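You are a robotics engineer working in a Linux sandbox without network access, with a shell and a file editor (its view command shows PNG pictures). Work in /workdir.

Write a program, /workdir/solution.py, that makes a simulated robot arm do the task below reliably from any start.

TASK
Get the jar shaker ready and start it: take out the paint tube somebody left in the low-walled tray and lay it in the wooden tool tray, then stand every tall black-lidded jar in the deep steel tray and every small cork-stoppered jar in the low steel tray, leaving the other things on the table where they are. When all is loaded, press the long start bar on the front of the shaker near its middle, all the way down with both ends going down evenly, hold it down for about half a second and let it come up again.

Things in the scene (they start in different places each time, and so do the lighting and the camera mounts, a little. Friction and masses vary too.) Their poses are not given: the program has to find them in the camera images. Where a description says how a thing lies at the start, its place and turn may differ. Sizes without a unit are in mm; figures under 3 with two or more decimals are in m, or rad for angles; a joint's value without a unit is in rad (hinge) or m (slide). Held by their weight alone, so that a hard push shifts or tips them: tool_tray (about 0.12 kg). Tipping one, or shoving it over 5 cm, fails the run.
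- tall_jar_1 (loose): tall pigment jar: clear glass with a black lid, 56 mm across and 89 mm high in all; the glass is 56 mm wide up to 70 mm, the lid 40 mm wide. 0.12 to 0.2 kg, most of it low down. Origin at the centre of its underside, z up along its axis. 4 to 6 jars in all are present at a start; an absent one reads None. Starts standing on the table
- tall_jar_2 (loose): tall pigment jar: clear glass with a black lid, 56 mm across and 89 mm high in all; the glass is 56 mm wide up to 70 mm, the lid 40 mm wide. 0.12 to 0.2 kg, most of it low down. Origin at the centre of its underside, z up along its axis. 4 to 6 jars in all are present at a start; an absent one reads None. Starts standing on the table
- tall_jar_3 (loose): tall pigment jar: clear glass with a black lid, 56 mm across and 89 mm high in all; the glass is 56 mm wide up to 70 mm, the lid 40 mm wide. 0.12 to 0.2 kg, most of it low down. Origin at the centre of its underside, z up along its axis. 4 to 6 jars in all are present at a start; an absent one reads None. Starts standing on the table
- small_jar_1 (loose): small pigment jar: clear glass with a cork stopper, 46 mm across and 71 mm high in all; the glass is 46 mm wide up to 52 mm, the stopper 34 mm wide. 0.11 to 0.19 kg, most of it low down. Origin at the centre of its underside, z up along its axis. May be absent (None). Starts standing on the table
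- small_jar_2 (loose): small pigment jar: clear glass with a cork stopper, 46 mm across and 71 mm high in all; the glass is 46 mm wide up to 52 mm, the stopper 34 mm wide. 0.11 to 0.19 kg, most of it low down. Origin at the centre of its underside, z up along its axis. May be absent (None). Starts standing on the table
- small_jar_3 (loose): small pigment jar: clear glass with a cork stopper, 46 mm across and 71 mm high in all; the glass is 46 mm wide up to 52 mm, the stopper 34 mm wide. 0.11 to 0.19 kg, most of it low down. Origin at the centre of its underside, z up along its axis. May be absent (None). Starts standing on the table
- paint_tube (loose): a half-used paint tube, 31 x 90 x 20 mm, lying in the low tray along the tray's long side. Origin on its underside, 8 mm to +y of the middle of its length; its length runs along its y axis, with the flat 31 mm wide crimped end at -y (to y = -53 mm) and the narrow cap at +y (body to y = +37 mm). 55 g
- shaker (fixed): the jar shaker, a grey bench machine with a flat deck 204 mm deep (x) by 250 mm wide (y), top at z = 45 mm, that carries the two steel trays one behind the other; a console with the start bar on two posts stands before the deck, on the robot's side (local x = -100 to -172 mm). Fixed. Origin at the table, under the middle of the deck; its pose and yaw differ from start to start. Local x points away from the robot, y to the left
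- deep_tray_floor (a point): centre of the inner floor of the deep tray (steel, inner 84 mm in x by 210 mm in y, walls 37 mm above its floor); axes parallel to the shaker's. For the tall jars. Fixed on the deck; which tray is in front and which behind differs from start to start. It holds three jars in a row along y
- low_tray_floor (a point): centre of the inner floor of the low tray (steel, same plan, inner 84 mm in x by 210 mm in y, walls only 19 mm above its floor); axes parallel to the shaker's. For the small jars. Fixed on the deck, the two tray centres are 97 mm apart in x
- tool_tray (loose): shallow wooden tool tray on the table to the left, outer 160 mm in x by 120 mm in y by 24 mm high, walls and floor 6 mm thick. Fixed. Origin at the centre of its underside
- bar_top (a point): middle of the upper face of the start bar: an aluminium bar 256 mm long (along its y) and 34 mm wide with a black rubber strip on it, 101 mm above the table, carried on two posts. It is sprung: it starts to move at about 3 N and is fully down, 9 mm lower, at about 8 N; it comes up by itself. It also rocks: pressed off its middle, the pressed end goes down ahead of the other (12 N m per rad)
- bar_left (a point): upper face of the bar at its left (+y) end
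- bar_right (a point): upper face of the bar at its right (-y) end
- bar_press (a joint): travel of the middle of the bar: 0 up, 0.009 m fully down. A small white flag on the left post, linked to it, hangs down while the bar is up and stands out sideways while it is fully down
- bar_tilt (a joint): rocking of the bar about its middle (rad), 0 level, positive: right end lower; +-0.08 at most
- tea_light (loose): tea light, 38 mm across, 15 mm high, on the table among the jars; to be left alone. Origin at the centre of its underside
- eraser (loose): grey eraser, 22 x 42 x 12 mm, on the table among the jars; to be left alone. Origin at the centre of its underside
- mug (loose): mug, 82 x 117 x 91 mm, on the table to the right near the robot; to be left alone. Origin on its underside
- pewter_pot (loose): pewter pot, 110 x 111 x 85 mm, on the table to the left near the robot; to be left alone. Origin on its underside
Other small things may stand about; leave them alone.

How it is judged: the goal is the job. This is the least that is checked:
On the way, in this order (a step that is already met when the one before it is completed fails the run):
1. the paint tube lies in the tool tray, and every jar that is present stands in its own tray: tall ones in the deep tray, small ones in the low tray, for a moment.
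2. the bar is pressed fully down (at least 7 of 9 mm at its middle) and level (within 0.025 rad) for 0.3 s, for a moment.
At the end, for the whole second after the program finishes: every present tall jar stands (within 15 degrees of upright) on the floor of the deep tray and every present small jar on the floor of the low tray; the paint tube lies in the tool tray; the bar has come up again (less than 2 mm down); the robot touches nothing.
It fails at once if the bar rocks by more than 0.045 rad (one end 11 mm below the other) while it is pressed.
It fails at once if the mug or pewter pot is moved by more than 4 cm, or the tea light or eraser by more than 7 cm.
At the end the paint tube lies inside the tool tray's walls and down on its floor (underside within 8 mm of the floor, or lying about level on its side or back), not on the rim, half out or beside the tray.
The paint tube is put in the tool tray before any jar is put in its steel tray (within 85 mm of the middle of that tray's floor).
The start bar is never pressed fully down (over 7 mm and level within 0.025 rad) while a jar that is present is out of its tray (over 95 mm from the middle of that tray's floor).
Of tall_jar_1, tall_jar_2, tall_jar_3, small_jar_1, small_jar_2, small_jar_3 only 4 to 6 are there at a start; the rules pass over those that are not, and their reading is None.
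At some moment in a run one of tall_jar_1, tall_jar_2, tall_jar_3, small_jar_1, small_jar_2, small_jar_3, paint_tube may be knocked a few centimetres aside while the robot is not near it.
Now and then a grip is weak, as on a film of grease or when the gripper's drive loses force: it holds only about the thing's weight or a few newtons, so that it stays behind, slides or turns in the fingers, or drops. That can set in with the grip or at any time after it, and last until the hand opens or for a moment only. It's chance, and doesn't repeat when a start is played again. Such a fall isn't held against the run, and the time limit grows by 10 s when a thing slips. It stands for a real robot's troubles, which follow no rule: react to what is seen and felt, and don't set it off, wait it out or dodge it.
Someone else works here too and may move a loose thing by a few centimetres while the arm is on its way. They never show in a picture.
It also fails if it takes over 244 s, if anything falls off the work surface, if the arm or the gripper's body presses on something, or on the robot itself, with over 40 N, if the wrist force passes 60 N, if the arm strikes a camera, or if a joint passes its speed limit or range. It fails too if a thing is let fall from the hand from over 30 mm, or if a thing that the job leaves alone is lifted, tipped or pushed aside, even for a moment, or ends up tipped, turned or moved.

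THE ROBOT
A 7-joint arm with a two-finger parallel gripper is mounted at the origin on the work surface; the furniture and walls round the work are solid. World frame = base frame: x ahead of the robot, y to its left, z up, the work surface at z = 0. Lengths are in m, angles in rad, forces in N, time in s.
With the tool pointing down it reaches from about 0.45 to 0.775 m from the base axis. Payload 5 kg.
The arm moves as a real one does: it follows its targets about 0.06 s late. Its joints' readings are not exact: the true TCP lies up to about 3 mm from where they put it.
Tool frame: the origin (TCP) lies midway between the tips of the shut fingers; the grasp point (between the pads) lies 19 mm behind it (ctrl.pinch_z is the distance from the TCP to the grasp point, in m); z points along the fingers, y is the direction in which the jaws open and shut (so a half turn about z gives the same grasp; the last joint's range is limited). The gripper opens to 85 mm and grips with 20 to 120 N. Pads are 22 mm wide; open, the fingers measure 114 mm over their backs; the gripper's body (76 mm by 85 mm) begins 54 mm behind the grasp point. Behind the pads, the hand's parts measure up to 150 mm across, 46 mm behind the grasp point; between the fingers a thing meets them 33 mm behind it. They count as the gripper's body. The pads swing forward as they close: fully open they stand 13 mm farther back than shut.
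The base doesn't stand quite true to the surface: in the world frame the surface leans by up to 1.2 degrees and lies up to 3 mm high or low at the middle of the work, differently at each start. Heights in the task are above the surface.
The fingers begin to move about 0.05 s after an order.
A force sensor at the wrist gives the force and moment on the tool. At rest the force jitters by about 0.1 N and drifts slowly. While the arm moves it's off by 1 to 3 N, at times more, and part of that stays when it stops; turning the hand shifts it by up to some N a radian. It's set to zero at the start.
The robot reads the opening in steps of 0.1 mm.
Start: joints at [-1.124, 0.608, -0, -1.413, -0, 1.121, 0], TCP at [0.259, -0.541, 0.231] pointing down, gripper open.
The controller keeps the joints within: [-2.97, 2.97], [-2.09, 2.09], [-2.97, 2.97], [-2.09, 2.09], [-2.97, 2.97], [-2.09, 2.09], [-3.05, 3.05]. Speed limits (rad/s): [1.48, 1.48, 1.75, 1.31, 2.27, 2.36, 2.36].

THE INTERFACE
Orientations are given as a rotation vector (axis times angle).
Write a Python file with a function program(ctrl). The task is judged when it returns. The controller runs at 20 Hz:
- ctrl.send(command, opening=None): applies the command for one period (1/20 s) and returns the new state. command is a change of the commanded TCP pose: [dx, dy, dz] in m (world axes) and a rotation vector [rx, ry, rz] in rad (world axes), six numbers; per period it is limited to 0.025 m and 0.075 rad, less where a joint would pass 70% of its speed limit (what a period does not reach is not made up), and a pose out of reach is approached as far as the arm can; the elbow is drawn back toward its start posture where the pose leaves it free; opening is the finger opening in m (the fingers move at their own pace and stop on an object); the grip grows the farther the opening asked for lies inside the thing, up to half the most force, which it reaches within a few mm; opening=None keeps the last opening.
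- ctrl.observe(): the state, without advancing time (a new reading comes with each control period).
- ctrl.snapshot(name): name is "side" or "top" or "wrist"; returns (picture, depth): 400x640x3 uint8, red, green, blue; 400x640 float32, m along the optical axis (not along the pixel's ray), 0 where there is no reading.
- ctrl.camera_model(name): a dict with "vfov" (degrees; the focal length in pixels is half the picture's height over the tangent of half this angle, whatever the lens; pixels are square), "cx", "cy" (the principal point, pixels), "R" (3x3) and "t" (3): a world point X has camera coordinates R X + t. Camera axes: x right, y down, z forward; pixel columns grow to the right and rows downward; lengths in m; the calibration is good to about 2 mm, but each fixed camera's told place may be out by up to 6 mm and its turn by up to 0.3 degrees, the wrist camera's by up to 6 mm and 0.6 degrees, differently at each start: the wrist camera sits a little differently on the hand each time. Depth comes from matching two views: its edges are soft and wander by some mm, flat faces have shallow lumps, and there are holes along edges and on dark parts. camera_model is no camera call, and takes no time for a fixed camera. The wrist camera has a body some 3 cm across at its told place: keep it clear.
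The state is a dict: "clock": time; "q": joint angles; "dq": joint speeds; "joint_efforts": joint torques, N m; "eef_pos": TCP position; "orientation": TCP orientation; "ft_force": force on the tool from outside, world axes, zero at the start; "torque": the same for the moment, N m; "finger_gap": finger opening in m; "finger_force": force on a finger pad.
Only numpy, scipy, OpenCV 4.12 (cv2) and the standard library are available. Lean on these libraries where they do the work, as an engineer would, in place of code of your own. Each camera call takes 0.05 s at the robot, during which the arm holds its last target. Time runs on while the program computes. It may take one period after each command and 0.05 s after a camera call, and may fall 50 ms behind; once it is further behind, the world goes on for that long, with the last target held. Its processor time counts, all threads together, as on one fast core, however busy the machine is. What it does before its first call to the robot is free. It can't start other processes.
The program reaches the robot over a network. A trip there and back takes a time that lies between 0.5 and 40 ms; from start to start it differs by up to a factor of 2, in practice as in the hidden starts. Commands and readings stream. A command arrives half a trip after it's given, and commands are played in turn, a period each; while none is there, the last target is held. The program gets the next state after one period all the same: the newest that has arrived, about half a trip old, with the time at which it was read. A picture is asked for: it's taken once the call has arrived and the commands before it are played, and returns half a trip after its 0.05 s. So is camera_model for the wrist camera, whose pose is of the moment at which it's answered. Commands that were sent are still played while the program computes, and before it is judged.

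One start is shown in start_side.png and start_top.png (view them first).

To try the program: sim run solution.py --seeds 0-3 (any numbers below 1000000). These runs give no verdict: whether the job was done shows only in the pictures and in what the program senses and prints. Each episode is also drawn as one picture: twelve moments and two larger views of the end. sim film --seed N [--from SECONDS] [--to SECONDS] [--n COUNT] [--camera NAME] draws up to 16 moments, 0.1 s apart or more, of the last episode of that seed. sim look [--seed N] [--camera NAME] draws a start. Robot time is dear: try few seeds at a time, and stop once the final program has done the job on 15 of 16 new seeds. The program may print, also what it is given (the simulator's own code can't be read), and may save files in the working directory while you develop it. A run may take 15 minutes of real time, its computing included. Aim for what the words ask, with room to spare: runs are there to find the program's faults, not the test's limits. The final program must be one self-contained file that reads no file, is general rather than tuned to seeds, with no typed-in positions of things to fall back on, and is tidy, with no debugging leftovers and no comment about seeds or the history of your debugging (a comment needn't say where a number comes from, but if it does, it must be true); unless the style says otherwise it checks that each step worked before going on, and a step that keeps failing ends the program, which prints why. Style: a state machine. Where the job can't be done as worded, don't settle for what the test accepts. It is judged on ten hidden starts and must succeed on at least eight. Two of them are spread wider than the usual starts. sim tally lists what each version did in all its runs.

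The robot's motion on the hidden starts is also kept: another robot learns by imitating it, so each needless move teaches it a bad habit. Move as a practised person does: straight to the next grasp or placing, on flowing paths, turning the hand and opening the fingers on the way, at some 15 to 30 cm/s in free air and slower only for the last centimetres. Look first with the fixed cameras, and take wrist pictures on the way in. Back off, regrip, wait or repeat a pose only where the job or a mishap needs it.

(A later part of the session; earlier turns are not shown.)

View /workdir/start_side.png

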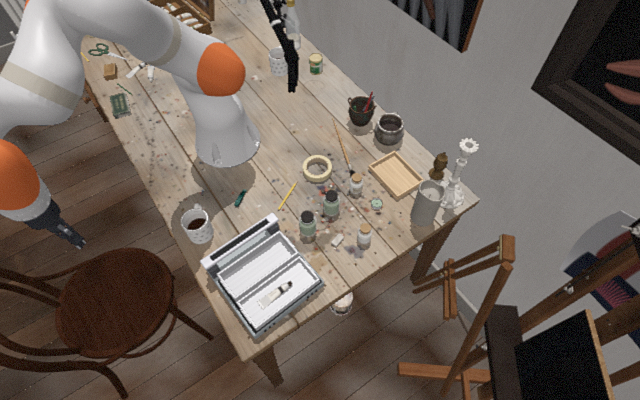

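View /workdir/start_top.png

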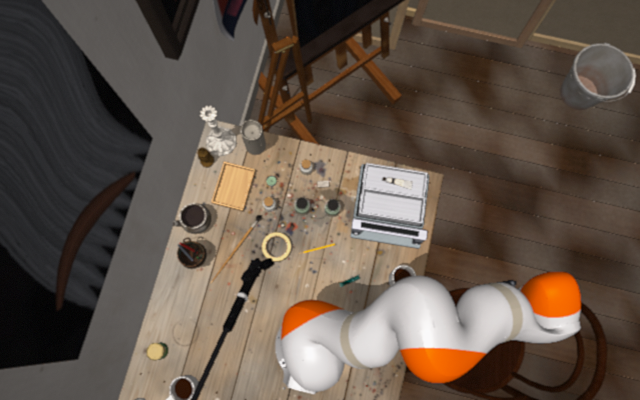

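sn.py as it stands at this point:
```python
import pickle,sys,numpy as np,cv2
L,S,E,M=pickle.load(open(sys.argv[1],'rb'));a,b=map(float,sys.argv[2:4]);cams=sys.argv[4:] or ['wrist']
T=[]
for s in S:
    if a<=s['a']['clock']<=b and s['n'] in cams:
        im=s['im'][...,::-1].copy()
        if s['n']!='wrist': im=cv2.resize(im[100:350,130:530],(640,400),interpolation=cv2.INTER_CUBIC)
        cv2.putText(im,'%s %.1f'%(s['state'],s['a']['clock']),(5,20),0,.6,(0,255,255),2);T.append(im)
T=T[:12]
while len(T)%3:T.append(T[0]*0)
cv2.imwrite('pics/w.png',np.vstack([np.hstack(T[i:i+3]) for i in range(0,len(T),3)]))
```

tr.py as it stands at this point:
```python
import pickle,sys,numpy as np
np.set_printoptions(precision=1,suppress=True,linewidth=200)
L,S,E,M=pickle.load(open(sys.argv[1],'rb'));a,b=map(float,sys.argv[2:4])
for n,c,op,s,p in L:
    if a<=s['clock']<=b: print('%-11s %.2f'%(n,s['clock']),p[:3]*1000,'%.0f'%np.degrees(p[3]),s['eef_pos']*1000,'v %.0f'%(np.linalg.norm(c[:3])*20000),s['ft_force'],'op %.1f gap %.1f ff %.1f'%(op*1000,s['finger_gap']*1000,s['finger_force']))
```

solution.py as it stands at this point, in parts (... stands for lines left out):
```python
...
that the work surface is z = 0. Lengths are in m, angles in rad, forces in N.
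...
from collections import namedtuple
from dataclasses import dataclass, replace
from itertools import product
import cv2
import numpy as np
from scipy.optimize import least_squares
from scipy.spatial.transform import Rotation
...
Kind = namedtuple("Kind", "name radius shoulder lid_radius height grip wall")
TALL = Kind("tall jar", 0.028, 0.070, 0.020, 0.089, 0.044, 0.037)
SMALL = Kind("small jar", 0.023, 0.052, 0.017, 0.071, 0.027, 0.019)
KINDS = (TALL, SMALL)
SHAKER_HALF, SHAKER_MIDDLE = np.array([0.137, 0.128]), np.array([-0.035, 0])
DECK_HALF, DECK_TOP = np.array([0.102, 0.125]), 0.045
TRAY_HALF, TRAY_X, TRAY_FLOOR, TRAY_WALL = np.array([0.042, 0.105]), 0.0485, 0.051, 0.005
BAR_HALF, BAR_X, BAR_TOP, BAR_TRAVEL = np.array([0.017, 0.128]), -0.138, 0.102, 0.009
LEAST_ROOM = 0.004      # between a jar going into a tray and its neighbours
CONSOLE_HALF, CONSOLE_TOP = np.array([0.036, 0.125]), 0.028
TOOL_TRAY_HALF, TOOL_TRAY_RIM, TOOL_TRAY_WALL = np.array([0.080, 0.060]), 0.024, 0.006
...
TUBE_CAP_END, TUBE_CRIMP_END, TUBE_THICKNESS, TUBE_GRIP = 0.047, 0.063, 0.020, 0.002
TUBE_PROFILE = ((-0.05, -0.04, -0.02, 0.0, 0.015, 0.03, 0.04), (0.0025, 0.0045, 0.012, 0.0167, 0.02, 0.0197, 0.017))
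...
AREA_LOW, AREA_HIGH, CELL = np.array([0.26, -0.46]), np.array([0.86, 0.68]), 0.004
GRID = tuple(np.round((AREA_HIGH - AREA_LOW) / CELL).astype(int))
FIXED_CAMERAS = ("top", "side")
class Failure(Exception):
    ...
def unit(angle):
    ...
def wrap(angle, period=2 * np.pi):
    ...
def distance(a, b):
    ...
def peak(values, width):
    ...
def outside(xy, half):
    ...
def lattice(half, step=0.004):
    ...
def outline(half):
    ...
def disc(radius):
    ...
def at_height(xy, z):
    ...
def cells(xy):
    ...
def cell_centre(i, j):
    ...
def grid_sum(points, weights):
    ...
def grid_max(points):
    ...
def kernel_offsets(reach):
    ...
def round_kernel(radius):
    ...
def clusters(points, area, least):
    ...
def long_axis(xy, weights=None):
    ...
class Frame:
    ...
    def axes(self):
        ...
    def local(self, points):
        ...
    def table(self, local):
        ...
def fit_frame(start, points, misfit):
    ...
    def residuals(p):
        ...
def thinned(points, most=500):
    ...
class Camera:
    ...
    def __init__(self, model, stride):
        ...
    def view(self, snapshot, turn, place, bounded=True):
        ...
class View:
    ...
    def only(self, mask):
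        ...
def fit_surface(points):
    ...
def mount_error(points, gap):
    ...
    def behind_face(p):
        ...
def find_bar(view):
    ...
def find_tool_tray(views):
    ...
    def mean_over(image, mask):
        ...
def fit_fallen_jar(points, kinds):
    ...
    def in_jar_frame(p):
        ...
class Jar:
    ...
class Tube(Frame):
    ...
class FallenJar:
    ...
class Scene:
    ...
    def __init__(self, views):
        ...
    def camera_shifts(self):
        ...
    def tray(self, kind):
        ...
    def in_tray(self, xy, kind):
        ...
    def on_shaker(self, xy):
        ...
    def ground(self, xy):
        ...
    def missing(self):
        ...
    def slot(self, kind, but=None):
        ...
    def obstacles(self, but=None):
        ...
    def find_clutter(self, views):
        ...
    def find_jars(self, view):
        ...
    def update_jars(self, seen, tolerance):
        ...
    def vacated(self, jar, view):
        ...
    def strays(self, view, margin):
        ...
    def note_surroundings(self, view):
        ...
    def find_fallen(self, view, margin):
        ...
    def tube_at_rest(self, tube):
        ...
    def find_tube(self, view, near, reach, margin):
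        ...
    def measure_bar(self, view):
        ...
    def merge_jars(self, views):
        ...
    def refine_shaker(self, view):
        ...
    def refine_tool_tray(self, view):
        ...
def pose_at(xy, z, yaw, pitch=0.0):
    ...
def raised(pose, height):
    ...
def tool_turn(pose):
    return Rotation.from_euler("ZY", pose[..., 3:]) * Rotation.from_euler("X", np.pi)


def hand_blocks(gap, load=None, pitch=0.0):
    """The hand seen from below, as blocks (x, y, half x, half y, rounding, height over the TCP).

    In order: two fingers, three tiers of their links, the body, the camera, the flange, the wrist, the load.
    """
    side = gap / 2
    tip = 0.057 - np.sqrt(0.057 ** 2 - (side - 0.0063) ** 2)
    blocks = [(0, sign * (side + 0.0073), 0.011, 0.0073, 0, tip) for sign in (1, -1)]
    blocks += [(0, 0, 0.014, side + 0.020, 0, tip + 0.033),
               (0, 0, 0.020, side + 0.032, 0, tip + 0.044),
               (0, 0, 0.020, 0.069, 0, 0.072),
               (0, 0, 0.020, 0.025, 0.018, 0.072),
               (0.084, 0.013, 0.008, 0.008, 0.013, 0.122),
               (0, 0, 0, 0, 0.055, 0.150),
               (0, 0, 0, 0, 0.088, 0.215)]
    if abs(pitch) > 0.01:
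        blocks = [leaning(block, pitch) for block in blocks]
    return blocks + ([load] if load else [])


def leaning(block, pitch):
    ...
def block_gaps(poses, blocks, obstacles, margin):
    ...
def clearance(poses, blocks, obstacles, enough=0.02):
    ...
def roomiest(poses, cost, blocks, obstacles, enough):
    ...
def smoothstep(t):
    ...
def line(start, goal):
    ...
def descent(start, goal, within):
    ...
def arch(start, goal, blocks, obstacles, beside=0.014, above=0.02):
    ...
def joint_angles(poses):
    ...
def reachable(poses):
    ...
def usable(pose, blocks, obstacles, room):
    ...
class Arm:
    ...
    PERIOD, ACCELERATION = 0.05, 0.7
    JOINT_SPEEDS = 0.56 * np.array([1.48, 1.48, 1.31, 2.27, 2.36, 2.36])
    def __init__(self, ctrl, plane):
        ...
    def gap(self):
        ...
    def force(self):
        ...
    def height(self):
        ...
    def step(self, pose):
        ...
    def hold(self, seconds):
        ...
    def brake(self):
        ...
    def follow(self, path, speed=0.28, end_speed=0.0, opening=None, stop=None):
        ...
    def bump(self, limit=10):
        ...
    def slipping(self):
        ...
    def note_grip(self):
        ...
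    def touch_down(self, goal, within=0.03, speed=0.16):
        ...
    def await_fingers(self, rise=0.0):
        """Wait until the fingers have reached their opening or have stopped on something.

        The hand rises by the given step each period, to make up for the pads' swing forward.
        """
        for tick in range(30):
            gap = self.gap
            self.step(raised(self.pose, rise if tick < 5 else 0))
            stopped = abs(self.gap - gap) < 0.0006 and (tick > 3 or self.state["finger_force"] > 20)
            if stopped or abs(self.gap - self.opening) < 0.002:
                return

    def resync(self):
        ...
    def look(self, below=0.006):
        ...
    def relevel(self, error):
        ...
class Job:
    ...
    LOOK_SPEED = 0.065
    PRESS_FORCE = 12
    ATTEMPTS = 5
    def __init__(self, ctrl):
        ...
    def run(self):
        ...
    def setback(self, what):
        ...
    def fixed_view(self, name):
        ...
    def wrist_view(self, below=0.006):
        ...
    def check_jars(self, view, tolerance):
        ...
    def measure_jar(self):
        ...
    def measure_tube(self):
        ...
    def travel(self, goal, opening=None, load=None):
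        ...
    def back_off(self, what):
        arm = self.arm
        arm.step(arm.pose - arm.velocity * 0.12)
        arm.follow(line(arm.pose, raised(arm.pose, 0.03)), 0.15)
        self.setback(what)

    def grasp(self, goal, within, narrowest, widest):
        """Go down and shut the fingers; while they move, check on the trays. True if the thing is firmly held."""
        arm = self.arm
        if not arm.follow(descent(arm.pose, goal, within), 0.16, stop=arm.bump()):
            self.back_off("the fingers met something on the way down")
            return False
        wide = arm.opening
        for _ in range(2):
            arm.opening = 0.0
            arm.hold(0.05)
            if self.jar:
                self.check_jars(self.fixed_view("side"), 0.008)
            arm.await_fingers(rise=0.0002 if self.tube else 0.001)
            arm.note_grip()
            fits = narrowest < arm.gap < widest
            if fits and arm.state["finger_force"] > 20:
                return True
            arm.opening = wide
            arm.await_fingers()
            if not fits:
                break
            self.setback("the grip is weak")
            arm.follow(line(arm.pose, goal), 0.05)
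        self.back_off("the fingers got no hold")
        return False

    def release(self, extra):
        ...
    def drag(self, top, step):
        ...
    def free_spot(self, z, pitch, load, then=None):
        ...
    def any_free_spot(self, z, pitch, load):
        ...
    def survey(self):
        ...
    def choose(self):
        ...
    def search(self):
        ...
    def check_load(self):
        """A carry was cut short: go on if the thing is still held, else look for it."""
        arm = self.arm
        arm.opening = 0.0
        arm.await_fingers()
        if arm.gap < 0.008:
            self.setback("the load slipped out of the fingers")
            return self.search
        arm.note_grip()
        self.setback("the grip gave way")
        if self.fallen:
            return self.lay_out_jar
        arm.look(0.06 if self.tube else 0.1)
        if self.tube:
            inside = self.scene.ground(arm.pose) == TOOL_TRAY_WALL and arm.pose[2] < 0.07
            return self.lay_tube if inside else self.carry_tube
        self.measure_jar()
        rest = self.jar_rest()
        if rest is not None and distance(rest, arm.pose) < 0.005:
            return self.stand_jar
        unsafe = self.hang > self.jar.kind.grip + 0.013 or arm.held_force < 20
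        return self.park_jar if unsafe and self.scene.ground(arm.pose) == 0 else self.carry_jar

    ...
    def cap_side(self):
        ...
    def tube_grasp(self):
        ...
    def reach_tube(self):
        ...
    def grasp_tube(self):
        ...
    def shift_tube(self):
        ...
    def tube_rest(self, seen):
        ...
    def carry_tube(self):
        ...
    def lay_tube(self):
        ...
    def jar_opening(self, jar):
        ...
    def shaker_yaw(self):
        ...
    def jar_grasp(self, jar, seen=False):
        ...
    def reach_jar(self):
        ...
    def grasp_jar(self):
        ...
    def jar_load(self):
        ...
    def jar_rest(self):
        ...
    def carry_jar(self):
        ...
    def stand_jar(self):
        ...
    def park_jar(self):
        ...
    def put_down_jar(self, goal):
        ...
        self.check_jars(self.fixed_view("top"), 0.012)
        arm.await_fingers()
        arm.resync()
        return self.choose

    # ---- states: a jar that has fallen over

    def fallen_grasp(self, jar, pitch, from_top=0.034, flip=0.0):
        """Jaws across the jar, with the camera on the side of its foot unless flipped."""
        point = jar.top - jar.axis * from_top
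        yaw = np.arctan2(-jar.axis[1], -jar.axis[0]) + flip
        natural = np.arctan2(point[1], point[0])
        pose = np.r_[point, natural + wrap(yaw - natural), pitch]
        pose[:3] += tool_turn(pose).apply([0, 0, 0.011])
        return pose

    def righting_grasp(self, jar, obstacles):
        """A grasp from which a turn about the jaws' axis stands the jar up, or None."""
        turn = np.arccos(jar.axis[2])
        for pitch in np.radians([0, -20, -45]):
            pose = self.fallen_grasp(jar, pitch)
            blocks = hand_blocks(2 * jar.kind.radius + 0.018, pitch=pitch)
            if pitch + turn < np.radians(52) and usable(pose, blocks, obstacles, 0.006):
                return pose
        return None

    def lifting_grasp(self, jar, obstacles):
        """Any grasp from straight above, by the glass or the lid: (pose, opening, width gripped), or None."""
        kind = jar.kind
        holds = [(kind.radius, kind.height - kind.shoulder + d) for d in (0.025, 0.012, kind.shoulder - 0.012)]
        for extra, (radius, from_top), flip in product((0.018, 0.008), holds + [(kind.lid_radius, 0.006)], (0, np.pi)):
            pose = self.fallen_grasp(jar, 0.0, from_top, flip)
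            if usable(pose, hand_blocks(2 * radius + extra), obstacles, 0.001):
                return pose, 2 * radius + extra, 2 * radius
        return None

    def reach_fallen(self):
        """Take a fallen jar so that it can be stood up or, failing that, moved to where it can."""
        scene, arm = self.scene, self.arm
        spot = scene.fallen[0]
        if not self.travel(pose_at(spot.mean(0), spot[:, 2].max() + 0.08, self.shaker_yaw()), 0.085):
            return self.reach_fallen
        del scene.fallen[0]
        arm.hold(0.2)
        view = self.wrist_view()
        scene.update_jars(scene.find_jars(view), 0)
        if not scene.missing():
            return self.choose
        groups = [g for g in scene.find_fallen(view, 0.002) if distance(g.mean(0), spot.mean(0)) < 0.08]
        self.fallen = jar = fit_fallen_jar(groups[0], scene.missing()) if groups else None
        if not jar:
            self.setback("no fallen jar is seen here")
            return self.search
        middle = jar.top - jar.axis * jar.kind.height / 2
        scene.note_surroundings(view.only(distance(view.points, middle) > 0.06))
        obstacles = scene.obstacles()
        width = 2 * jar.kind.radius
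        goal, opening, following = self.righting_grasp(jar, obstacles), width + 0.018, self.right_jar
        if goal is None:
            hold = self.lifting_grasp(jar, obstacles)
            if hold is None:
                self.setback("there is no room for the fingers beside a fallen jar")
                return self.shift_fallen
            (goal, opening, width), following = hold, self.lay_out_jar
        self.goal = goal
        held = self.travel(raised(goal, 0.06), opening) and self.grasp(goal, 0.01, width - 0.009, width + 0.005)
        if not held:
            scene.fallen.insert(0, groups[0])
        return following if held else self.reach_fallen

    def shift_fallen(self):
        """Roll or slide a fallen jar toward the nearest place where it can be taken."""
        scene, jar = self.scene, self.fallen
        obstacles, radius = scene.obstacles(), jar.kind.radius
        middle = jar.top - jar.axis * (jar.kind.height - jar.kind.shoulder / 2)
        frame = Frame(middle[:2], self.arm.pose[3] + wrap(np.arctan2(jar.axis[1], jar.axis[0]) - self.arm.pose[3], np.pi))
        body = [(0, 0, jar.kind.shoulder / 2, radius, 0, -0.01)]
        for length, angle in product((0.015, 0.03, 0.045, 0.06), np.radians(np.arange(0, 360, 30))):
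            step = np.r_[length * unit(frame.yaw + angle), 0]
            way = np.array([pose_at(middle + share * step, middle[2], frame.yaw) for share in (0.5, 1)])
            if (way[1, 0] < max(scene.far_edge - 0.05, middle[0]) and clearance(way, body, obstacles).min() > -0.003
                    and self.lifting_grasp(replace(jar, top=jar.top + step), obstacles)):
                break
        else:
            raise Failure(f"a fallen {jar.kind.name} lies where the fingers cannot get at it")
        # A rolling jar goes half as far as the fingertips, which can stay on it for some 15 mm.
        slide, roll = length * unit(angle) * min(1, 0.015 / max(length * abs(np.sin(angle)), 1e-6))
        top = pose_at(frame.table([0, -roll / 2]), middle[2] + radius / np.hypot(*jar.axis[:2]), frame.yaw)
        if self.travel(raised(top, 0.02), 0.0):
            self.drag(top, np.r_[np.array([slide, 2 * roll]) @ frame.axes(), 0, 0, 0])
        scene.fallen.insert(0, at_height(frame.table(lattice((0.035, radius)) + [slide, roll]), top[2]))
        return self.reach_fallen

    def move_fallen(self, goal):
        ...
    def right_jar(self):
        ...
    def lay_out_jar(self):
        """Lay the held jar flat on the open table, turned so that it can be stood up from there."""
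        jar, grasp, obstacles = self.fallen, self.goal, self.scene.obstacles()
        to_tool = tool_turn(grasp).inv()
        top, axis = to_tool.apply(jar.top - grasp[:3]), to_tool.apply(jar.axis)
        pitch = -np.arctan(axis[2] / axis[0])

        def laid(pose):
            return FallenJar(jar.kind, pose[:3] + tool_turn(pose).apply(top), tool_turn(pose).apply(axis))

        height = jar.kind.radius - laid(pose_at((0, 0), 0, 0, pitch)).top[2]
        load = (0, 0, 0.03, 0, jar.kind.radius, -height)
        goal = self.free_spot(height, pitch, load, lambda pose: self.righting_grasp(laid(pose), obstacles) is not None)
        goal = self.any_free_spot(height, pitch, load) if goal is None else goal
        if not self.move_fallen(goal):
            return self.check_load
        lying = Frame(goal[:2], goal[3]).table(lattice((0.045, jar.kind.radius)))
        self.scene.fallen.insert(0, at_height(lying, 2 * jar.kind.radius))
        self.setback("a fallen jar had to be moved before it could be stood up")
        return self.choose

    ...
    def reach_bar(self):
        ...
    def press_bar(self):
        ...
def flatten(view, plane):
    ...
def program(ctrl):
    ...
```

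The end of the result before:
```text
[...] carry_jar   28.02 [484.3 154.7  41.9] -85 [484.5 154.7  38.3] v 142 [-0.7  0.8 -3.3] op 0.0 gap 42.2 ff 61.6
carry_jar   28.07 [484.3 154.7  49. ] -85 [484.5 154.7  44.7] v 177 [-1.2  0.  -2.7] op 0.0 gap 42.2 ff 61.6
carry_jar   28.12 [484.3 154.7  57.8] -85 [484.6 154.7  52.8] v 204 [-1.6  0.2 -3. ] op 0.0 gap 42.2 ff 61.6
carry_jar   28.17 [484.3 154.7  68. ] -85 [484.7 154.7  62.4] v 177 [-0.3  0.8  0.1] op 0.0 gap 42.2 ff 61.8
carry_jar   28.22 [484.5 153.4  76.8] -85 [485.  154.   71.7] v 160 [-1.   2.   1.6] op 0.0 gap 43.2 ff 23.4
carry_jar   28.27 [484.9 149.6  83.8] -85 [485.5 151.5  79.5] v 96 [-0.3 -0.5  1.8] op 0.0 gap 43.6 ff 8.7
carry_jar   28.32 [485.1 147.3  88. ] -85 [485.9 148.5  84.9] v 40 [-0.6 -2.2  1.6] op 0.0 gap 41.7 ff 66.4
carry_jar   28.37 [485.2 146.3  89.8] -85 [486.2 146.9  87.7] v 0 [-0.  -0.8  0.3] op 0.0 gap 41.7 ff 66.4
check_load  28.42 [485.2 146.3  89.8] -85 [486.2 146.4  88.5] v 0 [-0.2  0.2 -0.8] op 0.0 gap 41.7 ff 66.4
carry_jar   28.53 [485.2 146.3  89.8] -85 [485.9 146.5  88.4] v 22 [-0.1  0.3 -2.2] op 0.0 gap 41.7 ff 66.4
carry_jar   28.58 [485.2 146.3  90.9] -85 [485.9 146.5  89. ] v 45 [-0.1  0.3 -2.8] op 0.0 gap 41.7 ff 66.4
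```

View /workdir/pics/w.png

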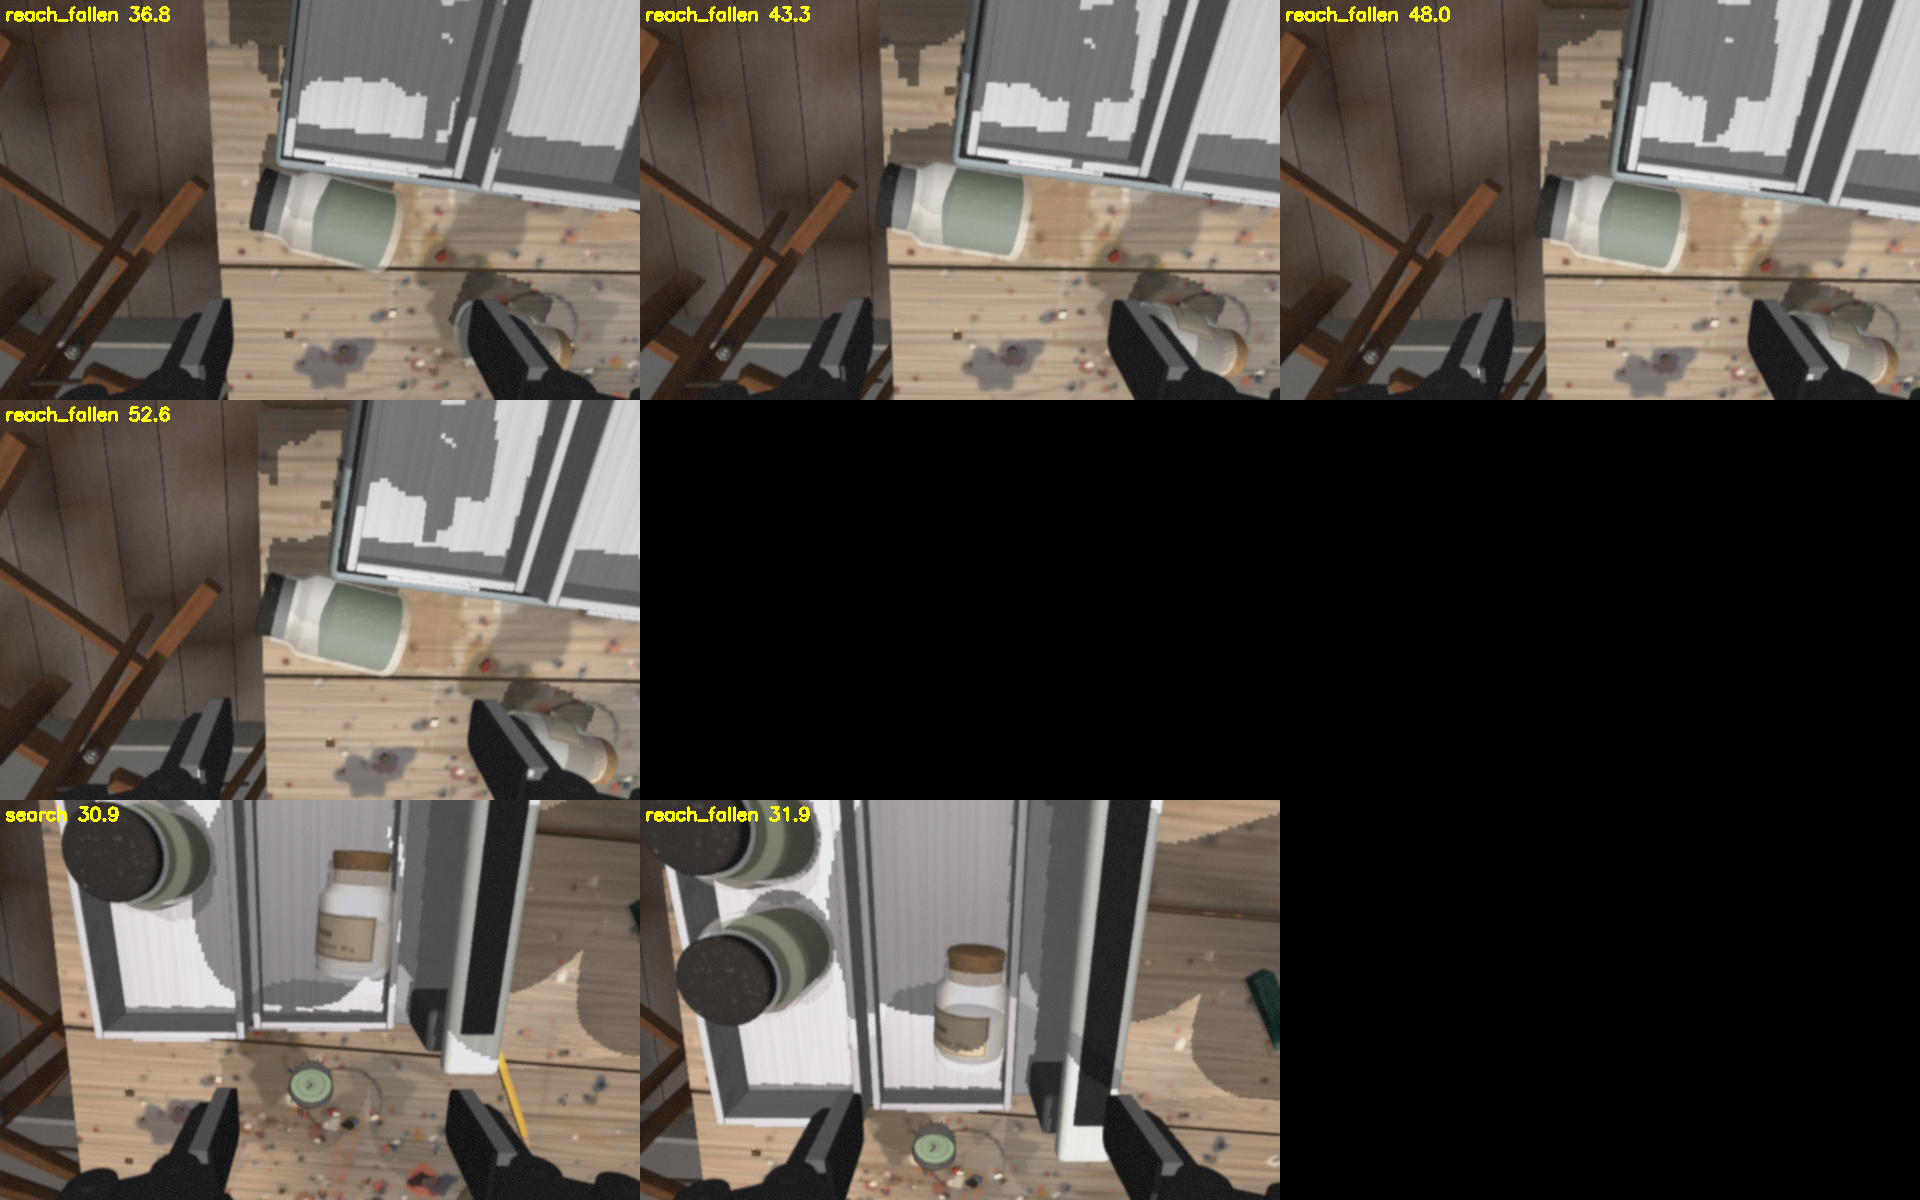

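```bash
cd /workdir; python3 - <<'E'
exec(open('ed.py').read())
rep("""    blocks = [(0, sign * (side + 0.0073), 0.011, 0.0073, 0, tip) for sign in (1, -1)]
    blocks += [(0, 0, 0.014, side + 0.020, 0, tip + 0.033),
               (0, 0, 0.020, side + 0.032, 0, tip + 0.044),
               (0, 0, 0.020, 0.069, 0, 0.072),
               (0, 0, 0.020, 0.025, 0.018, 0.072),
               (0.084, 0.013, 0.008, 0.008, 0.013, 0.122),
               (0, 0, 0, 0, 0.055, 0.150),
               (0, 0, 0, 0, 0.088, 0.215)]
""","""    blocks = [(0, 0, 0.011, side + 0.0146, 0, tip),         # the fingers and what they close on
              (0, 0, 0.014, side + 0.020, 0, tip + 0.033),  # three tiers of finger links
              (0, 0, 0.020, side + 0.032, 0, tip + 0.044),
              (0, 0, 0.020, 0.069, 0, 0.072),
              (0, 0, 0.020, 0.025, 0.018, 0.072),           # the gripper's body
              (0.084, 0.013, 0.008, 0.008, 0.013, 0.122),   # the camera
              (0, 0, 0, 0, 0.055, 0.150),                   # the flange
              (0, 0, 0, 0, 0.088, 0.215)]                   # the wrist
""")
rep('''TCP).

    In order: two fingers, three tiers of their links, the body, the camera, the flange, the wrist, the load.
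    """''','''TCP)."""''')
between("    def fallen_grasp(self","    def righting_grasp",'''    def fallen_grasp(self, jar, pitch, from_top=0.034, turn=0.0, depth=0.011):
        """Jaws across the jar and the camera on the side of its foot, then turned; the TCP is past its axis by depth."""
        point = jar.top - jar.axis * from_top
        yaw = np.arctan2(-jar.axis[1], -jar.axis[0]) + turn
        natural = np.arctan2(point[1], point[0]) - 0.5
        pose = np.r_[point, natural + wrap(yaw - natural), pitch]
        pose[:3] += tool_turn(pose).apply([0, 0, depth])
        return pose

''')
between("    def lifting_grasp(self","    def reach_fallen",'''    def lifting_grasp(self, jar, obstacles):
        """Any grasp from straight above, by the glass, end to end or by the lid: (pose, opening), or None."""
        kind = jar.kind
        holds = [(2 * kind.radius, kind.height - share * kind.shoulder, 0) for share in (0.6, 0.8, 0.25)]
        if kind.height < 0.075 and abs(jar.axis[2]) < 0.2:
            holds.append((kind.height, kind.height / 2, np.pi / 2))
        holds.append((2 * kind.lid_radius + 0.007, 0.006, 0))
        for (width, from_top, turn), extra, flip in product(holds, (0.018, 0.008), (0, np.pi)):
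            opening = min(width + extra, 0.085)
            pose = self.fallen_grasp(jar, 0.0, from_top, turn + flip, 0.017 if turn else 0.011)
            if usable(pose, hand_blocks(opening), obstacles, 0.0015):
                return pose, opening
        return None

''')
rep("""        width = 2 * jar.kind.radius
        goal, opening, following = self.righting_grasp(jar, obstacles), width + 0.018, self.right_jar
""","""        goal, opening, following = self.righting_grasp(jar, obstacles), 2 * jar.kind.radius + 0.018, self.right_jar
""")
rep("(goal, opening, width), following","(goal, opening), following")
rep("self.grasp(goal, 0.01, width - 0.009, width + 0.005)","self.grasp(goal, 0.01, 0.028, opening - 0.002)")
rep("way[1, 0] < max(scene.far_edge - 0.05, middle[0])","way[1, 0] < max(scene.far_edge - 0.09, middle[0])")
rep("        pitch = -np.arctan(axis[2] / axis[0])\n","        pitch = -np.arctan(axis[2] / axis[0]) if abs(axis[1]) < 0.5 else 0.0\n")
rep("        load = (0, 0, 0.03, 0, jar.kind.radius, -height)\n","        load = (0, 0, 0.02, 0, 0.04, -height)\n")
rep("""            fits = narrowest < arm.gap < widest
""","""            snagged = np.linalg.norm((arm.force - free)[:2]) > 12
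            fits = narrowest < arm.gap < widest and not snagged
""")
rep("        wide = arm.opening\n","        wide, free = arm.opening, arm.usual_force.copy()\n")
rep("arm.velocity * 0.12","arm.velocity * 0.08")
rep("arm.held_force < 20","arm.held_force < 35")
rep("""arm.state["finger_force"] > 20:
                return True""","""arm.state["finger_force"] > 35:
                return True""")
rep("""(tick > 3 or self.state["finger_force"] > 20)""","""(tick > 3 or self.state["finger_force"] > 45)""")
done()
E
(cat dev.py; echo "PLAN={1:18}"; cat inj.py) > x.py; sim run x.py --seeds 2;  (cat dev.py; echo "PLAN={1:25}"; cat inj.py) > x.py; sim run x.py --seeds 4,10
```

```text
seed 2: ran (72.36 s, 0.92 s of it while the program computed)
  peaks (forces smoothed over 0.04 s; joint_speed as a share of its limit): {'wrist_N': 17.69, 'joint_speed': 0.68}; upsets: ['tall_jar_2 was moved 19 mm at 5.1 s', 'paint_tube knocked at 47.8 s']
  printed:
    found 2 tall and 2 small jars
      [inject drop at [ 0.603  0.033  0.145 -2.26   0.   ] ]
    13.2 s: the load slipped out of the fingers
    33.7 s: there is no room for the fingers beside a fallen jar
    48.6 s: a fallen jar had to be moved before it could be stood up
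    done: the bar went down 9.4 mm, rocked 0.003 rad and came up again
    data/r_22624442.pkl survey@0.0 choose@0.6 reach_tube@0.6 grasp_tube@2.9 carry_tube@3.9 lay_tube@7.0 choose@8.2 reach_jar@8.2 grasp_jar@10.5 carry_jar@11.6 check_load@12.7 search@13.2 choose@13.8 reach_jar@13.8 grasp_jar@14.8 carry_jar@15.9 stand_jar@17.9 choose@19.0 reach_jar@19.0 grasp_jar@21.2 carry_jar@22.3 stand_jar@24.7 choose@25.7 reach_jar@25.7 grasp_jar@28.0 carry_jar@29.1 stand_jar@30.9 choose@32.3 reach_fallen@32.3 shift_fallen@33.8 reach_fallen@38.6 lay_out_jar@42.5 choose@48.6 reach_fallen@48.6 right_jar@54.5 choose@61.5 reach_jar@61.5 grasp_jar@63.2 carry_jar@64.5 stand_jar@66.0 choose@67.4 reach_bar@67.4 press_bar@68.7
    end: [('t', 3, -46), ('t', 3, 43), ('s', 4, -44), ('s', 3, 41)]
seed 2 drawn, picture: /workdir/pics/film_36_2.png
1 run
seed 4: ran (69.34 s, 1.68 s of it while the program computed)
  peaks (forces smoothed over 0.04 s; joint_speed as a share of its limit): {'wrist_N': 19.78, 'joint_speed': 0.57}
  printed:
    found 1 tall and 3 small jars
      [inject drop at [ 0.52  -0.074  0.128 -1.796  0.   ] ]
    12.8 s: the load slipped out of the fingers
    14.8 s: there is no room for the fingers beside a fallen jar
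    28.7 s: a fallen jar had to be moved before it could be stood up
    done: the bar went down 9.7 mm, rocked -0.002 rad and came up again
    data/r_22634929.pkl survey@0.0 choose@0.6 reach_tube@0.6 grasp_tube@2.8 carry_tube@3.9 lay_tube@6.7 choose@7.8 reach_jar@7.8 grasp_jar@9.9 carry_jar@11.0 check_load@12.4 search@12.8 choose@14.1 reach_fallen@14.1 shift_fallen@14.9 reach_fallen@17.7 lay_out_jar@20.8 choose@28.7 reach_jar@28.7 grasp_jar@30.9 carry_jar@31.9 stand_jar@33.9 choose@34.9 reach_jar@34.9 grasp_jar@37.0 carry_jar@38.1 stand_jar@40.0 choose@41.0 reach_jar@41.0 grasp_jar@43.3 carry_jar@44.3 stand_jar@46.4 choose@47.6 reach_fallen@47.6 right_jar@51.6 choose@58.3 reach_jar@58.3 grasp_jar@60.3 carry_jar@61.8 stand_jar@63.0 choose@64.3 reach_bar@64.3 press_bar@65.7
    end: [('t', 2, -1), ('s', 3, -66), ('s', 3, -3), ('s', 1, 60)]
seed 10: ran (56.75 s, 2.41 s of it while the program computed)
  peaks (forces smoothed over 0.04 s; joint_speed as a share of its limit): {'wrist_N': 14.79, 'joint_speed': 0.57}; upsets: ['small_jar_1 knocked at 14.6 s']
  printed:
    found 2 tall and 3 small jars
    11.6 s: the grip gave way
      [inject drop at [ 0.656  0.056  0.157 -1.662  0.   ] ]
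    12.6 s: the load slipped out of the fingers
    16.4 s: the grip gave way
    44.6 s: no fallen jar is seen here
    48.0 s: a jar is nowhere to be seen
    49.7 s: a jar is nowhere to be seen
    51.4 s: a jar is nowhere to be seen
    53.1 s: a jar is nowhere to be seen
    54.8 s: a jar is nowhere to be seen
    stopped: a jar is nowhere to be seen, 5 times
    data/r_22636729.pkl survey@0.0 choose@0.6 reach_tube@0.6 grasp_tube@2.8 carry_tube@3.8 lay_tube@6.4 choose@7.7 reach_jar@7.7 grasp_jar@9.7 carry_jar@10.7 check_load@11.6 carry_jar@11.7 check_load@12.3 search@12.6 choose@13.3 reach_jar@13.3 grasp_jar@14.7 carry_jar@15.8 check_load@16.1 park_jar@16.5 choose@16.9 reach_jar@16.9 grasp_jar@17.6 carry_jar@18.7 stand_jar@20.8 choose@22.0 reach_jar@22.0 grasp_jar@24.2 carry_jar@25.3 stand_jar@27.4 choose@28.4 reach_jar@28.4 grasp_jar@30.8 carry_jar@31.8 stand_jar@33.8 choose@35.1 reach_jar@35.1 grasp_jar@37.9 carry_jar@39.0 stand_jar@41.8 choose@43.2 reach_fallen@43.2 search@44.6 search@48.5 search@50.2 search@51.9 search@53.6
    end: [('t', 3, -49), ('t', 4, 42), ('s', 3, -64), ('s', -1, -2)]
seed 4 drawn, picture: /workdir/pics/film_38_4.png
seed 10 drawn, picture: /workdir/pics/film_38_10.png
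2 run
```

```bash
cd /workdir; python3 sn.py data/r_22636729.pkl 12 14 wrist side top; cp pics/w.png pics/w0.png;python3 sn.py data/r_22636729.pkl 43 49 wrist side top;python3 -c "
import cv2,numpy as np
r=lambda n:cv2.imread('pics/%s.png'%n)
cv2.imwrite('pics/w.png',np.vstack([r('w0'),r('w')]))"; python3 tr.py data/r_22636729.pkl 11.2 11.7; python3 tr.py data/r_22636729.pkl 15.6 16.6
```

View /workdir/pics/w.png

```text
carry_jar   11.24 [679.2 106.9 101.6] -95 [680.7 105.8  94.6] v 162 [1.3 1.6 0.8] op 0.0 gap 43.1 ff 61.1
carry_jar   11.29 [678.  104.2 109.1] -95 [680. 104. 103.] v 165 [ 1.2  1.9 -0.3] op 0.0 gap 43.1 ff 61.1
carry_jar   11.34 [675.7  99.  115.1] -95 [678.2  99.9 109.7] v 193 [0.8 2.6 1. ] op 0.0 gap 43.1 ff 61.1
carry_jar   11.39 [672.3  91.5 120.1] -95 [675.3  93.3 115. ] v 228 [ 0.5  2.7 -0.6] op 0.0 gap 43.1 ff 58.7
carry_jar   11.44 [667.9  81.8 124.2] -95 [671.4  84.4 119.3] v 263 [-0.3  2.2 -1.2] op 0.0 gap 44.0 ff 24.5
carry_jar   11.49 [662.6  70.2 127.3] -95 [666.6  73.6 122.7] v 158 [-0.8 -1.6 -1. ] op 0.0 gap 44.2 ff 17.2
carry_jar   11.54 [659.4  63.2 129.2] -95 [662.7  64.4 125.1] v 66 [-1.7 -2.3 -1. ] op 0.0 gap 42.8 ff 64.6
carry_jar   11.59 [658.1  60.3 130. ] -95 [660.6  59.5 126.4] v 0 [-1.2 -4.1  0. ] op 0.0 gap 42.8 ff 64.5
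check_load  11.64 [658.1  60.3 130. ] -95 [660.   58.2 126.8] v 0 [-0.6 -0.9 -1.1] op 0.0 gap 42.8 ff 64.5
grasp_jar   15.60 [423.8  81.3  44. ] -95 [424.3  80.7  45.2] v 20 [-0.  -0.  -0.6] op 0.0 gap 65.3 ff 0.0
grasp_jar   15.65 [423.8  81.3  45. ] -95 [424.3  80.7  45.8] v 20 [ 0.1  0.2 -0.1] op 0.0 gap 58.1 ff 0.0
grasp_jar   15.70 [423.8  81.3  46. ] -95 [424.4  80.8  46.9] v 20 [ 1.2  0.1 -0.6] op 0.0 gap 52.6 ff 63.2
grasp_jar   15.75 [423.8  81.3  47. ] -95 [424.4  80.7  47.8] v 20 [ 0.1 -0.2 -1.6] op 0.0 gap 52.6 ff 62.9
carry_jar   15.80 [423.8  81.3  48. ] -95 [424.4  80.7  48.8] v 38 [ 0.3 -0.1 -2.9] op 0.0 gap 52.6 ff 62.9
carry_jar   15.85 [423.8  81.3  49.9] -95 [424.4  80.7  50.4] v 72 [ 0.6  0.  -3.7] op 0.0 gap 52.6 ff 62.9
carry_jar   15.90 [423.8  81.3  53.5] -95 [424.3  80.6  53.4] v 107 [-0.4 -0.1 -4.2] op 0.0 gap 52.6 ff 63.0
carry_jar   15.95 [423.8  81.3  58.9] -95 [424.4  80.6  58. ] v 142 [-0.1  0.4 -3.3] op 0.0 gap 53.8 ff 26.9
carry_jar   16.00 [423.8  81.3  66. ] -95 [424.5  80.5  64.2] v 85 [ 0.1 -0.5  0.8] op 0.0 gap 54.0 ff 21.5
carry_jar   16.05 [423.8  81.3  70.2] -95 [424.8  80.5  69.5] v 35 [0.8 0.2 1.6] op 0.0 gap 54.1 ff 20.6
carry_jar   16.10 [423.8  81.3  72. ] -95 [424.9  80.5  72.4] v 0 [ 0.5 -0.7  0.9] op 0.0 gap 54.1 ff 20.6
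check_load  16.15 [423.8  81.3  72. ] -95 [424.9  80.5  73.3] v 0 [ 0.2 -0.  -1.1] op 0.0 gap 54.1 ff 20.6
check_load  16.20 [423.8  81.3  72. ] -95 [424.8  80.4  73.3] v 0 [-0.1 -0.1 -1.8] op 0.0 gap 54.1 ff 20.1
check_load  16.25 [423.8  81.3  72. ] -95 [424.8  80.4  73.2] v 0 [-0.1  0.  -1.5] op 0.0 gap 54.1 ff 17.5
check_load  16.30 [423.8  81.3  72. ] -95 [424.8  80.4  73.2] v 0 [-0.   0.1 -0.9] op 0.0 gap 54.1 ff 6.9
check_load  16.35 [423.8  81.3  72. ] -95 [424.8  80.4  73.2] v 0 [ 5.5 -0.1 -1.1] op 0.0 gap 47.3 ff 0.4
check_load  16.40 [423.8  81.3  72. ] -95 [424.9  80.4  73.3] v 0 [0.2 0.7 7.7] op 0.0 gap 44.5 ff 13.7
check_load  16.45 [423.8  81.3  72. ] -95 [425.   80.5  73.4] v 0 [-0.5  0.2  9.9] op 0.0 gap 44.2 ff 19.3
park_jar    16.57 [423.8  81.3  72. ] -95 [425.   80.5  73.4] v 13 [-0.5  0.3  9.4] op 0.0 gap 44.0 ff 20.0
```

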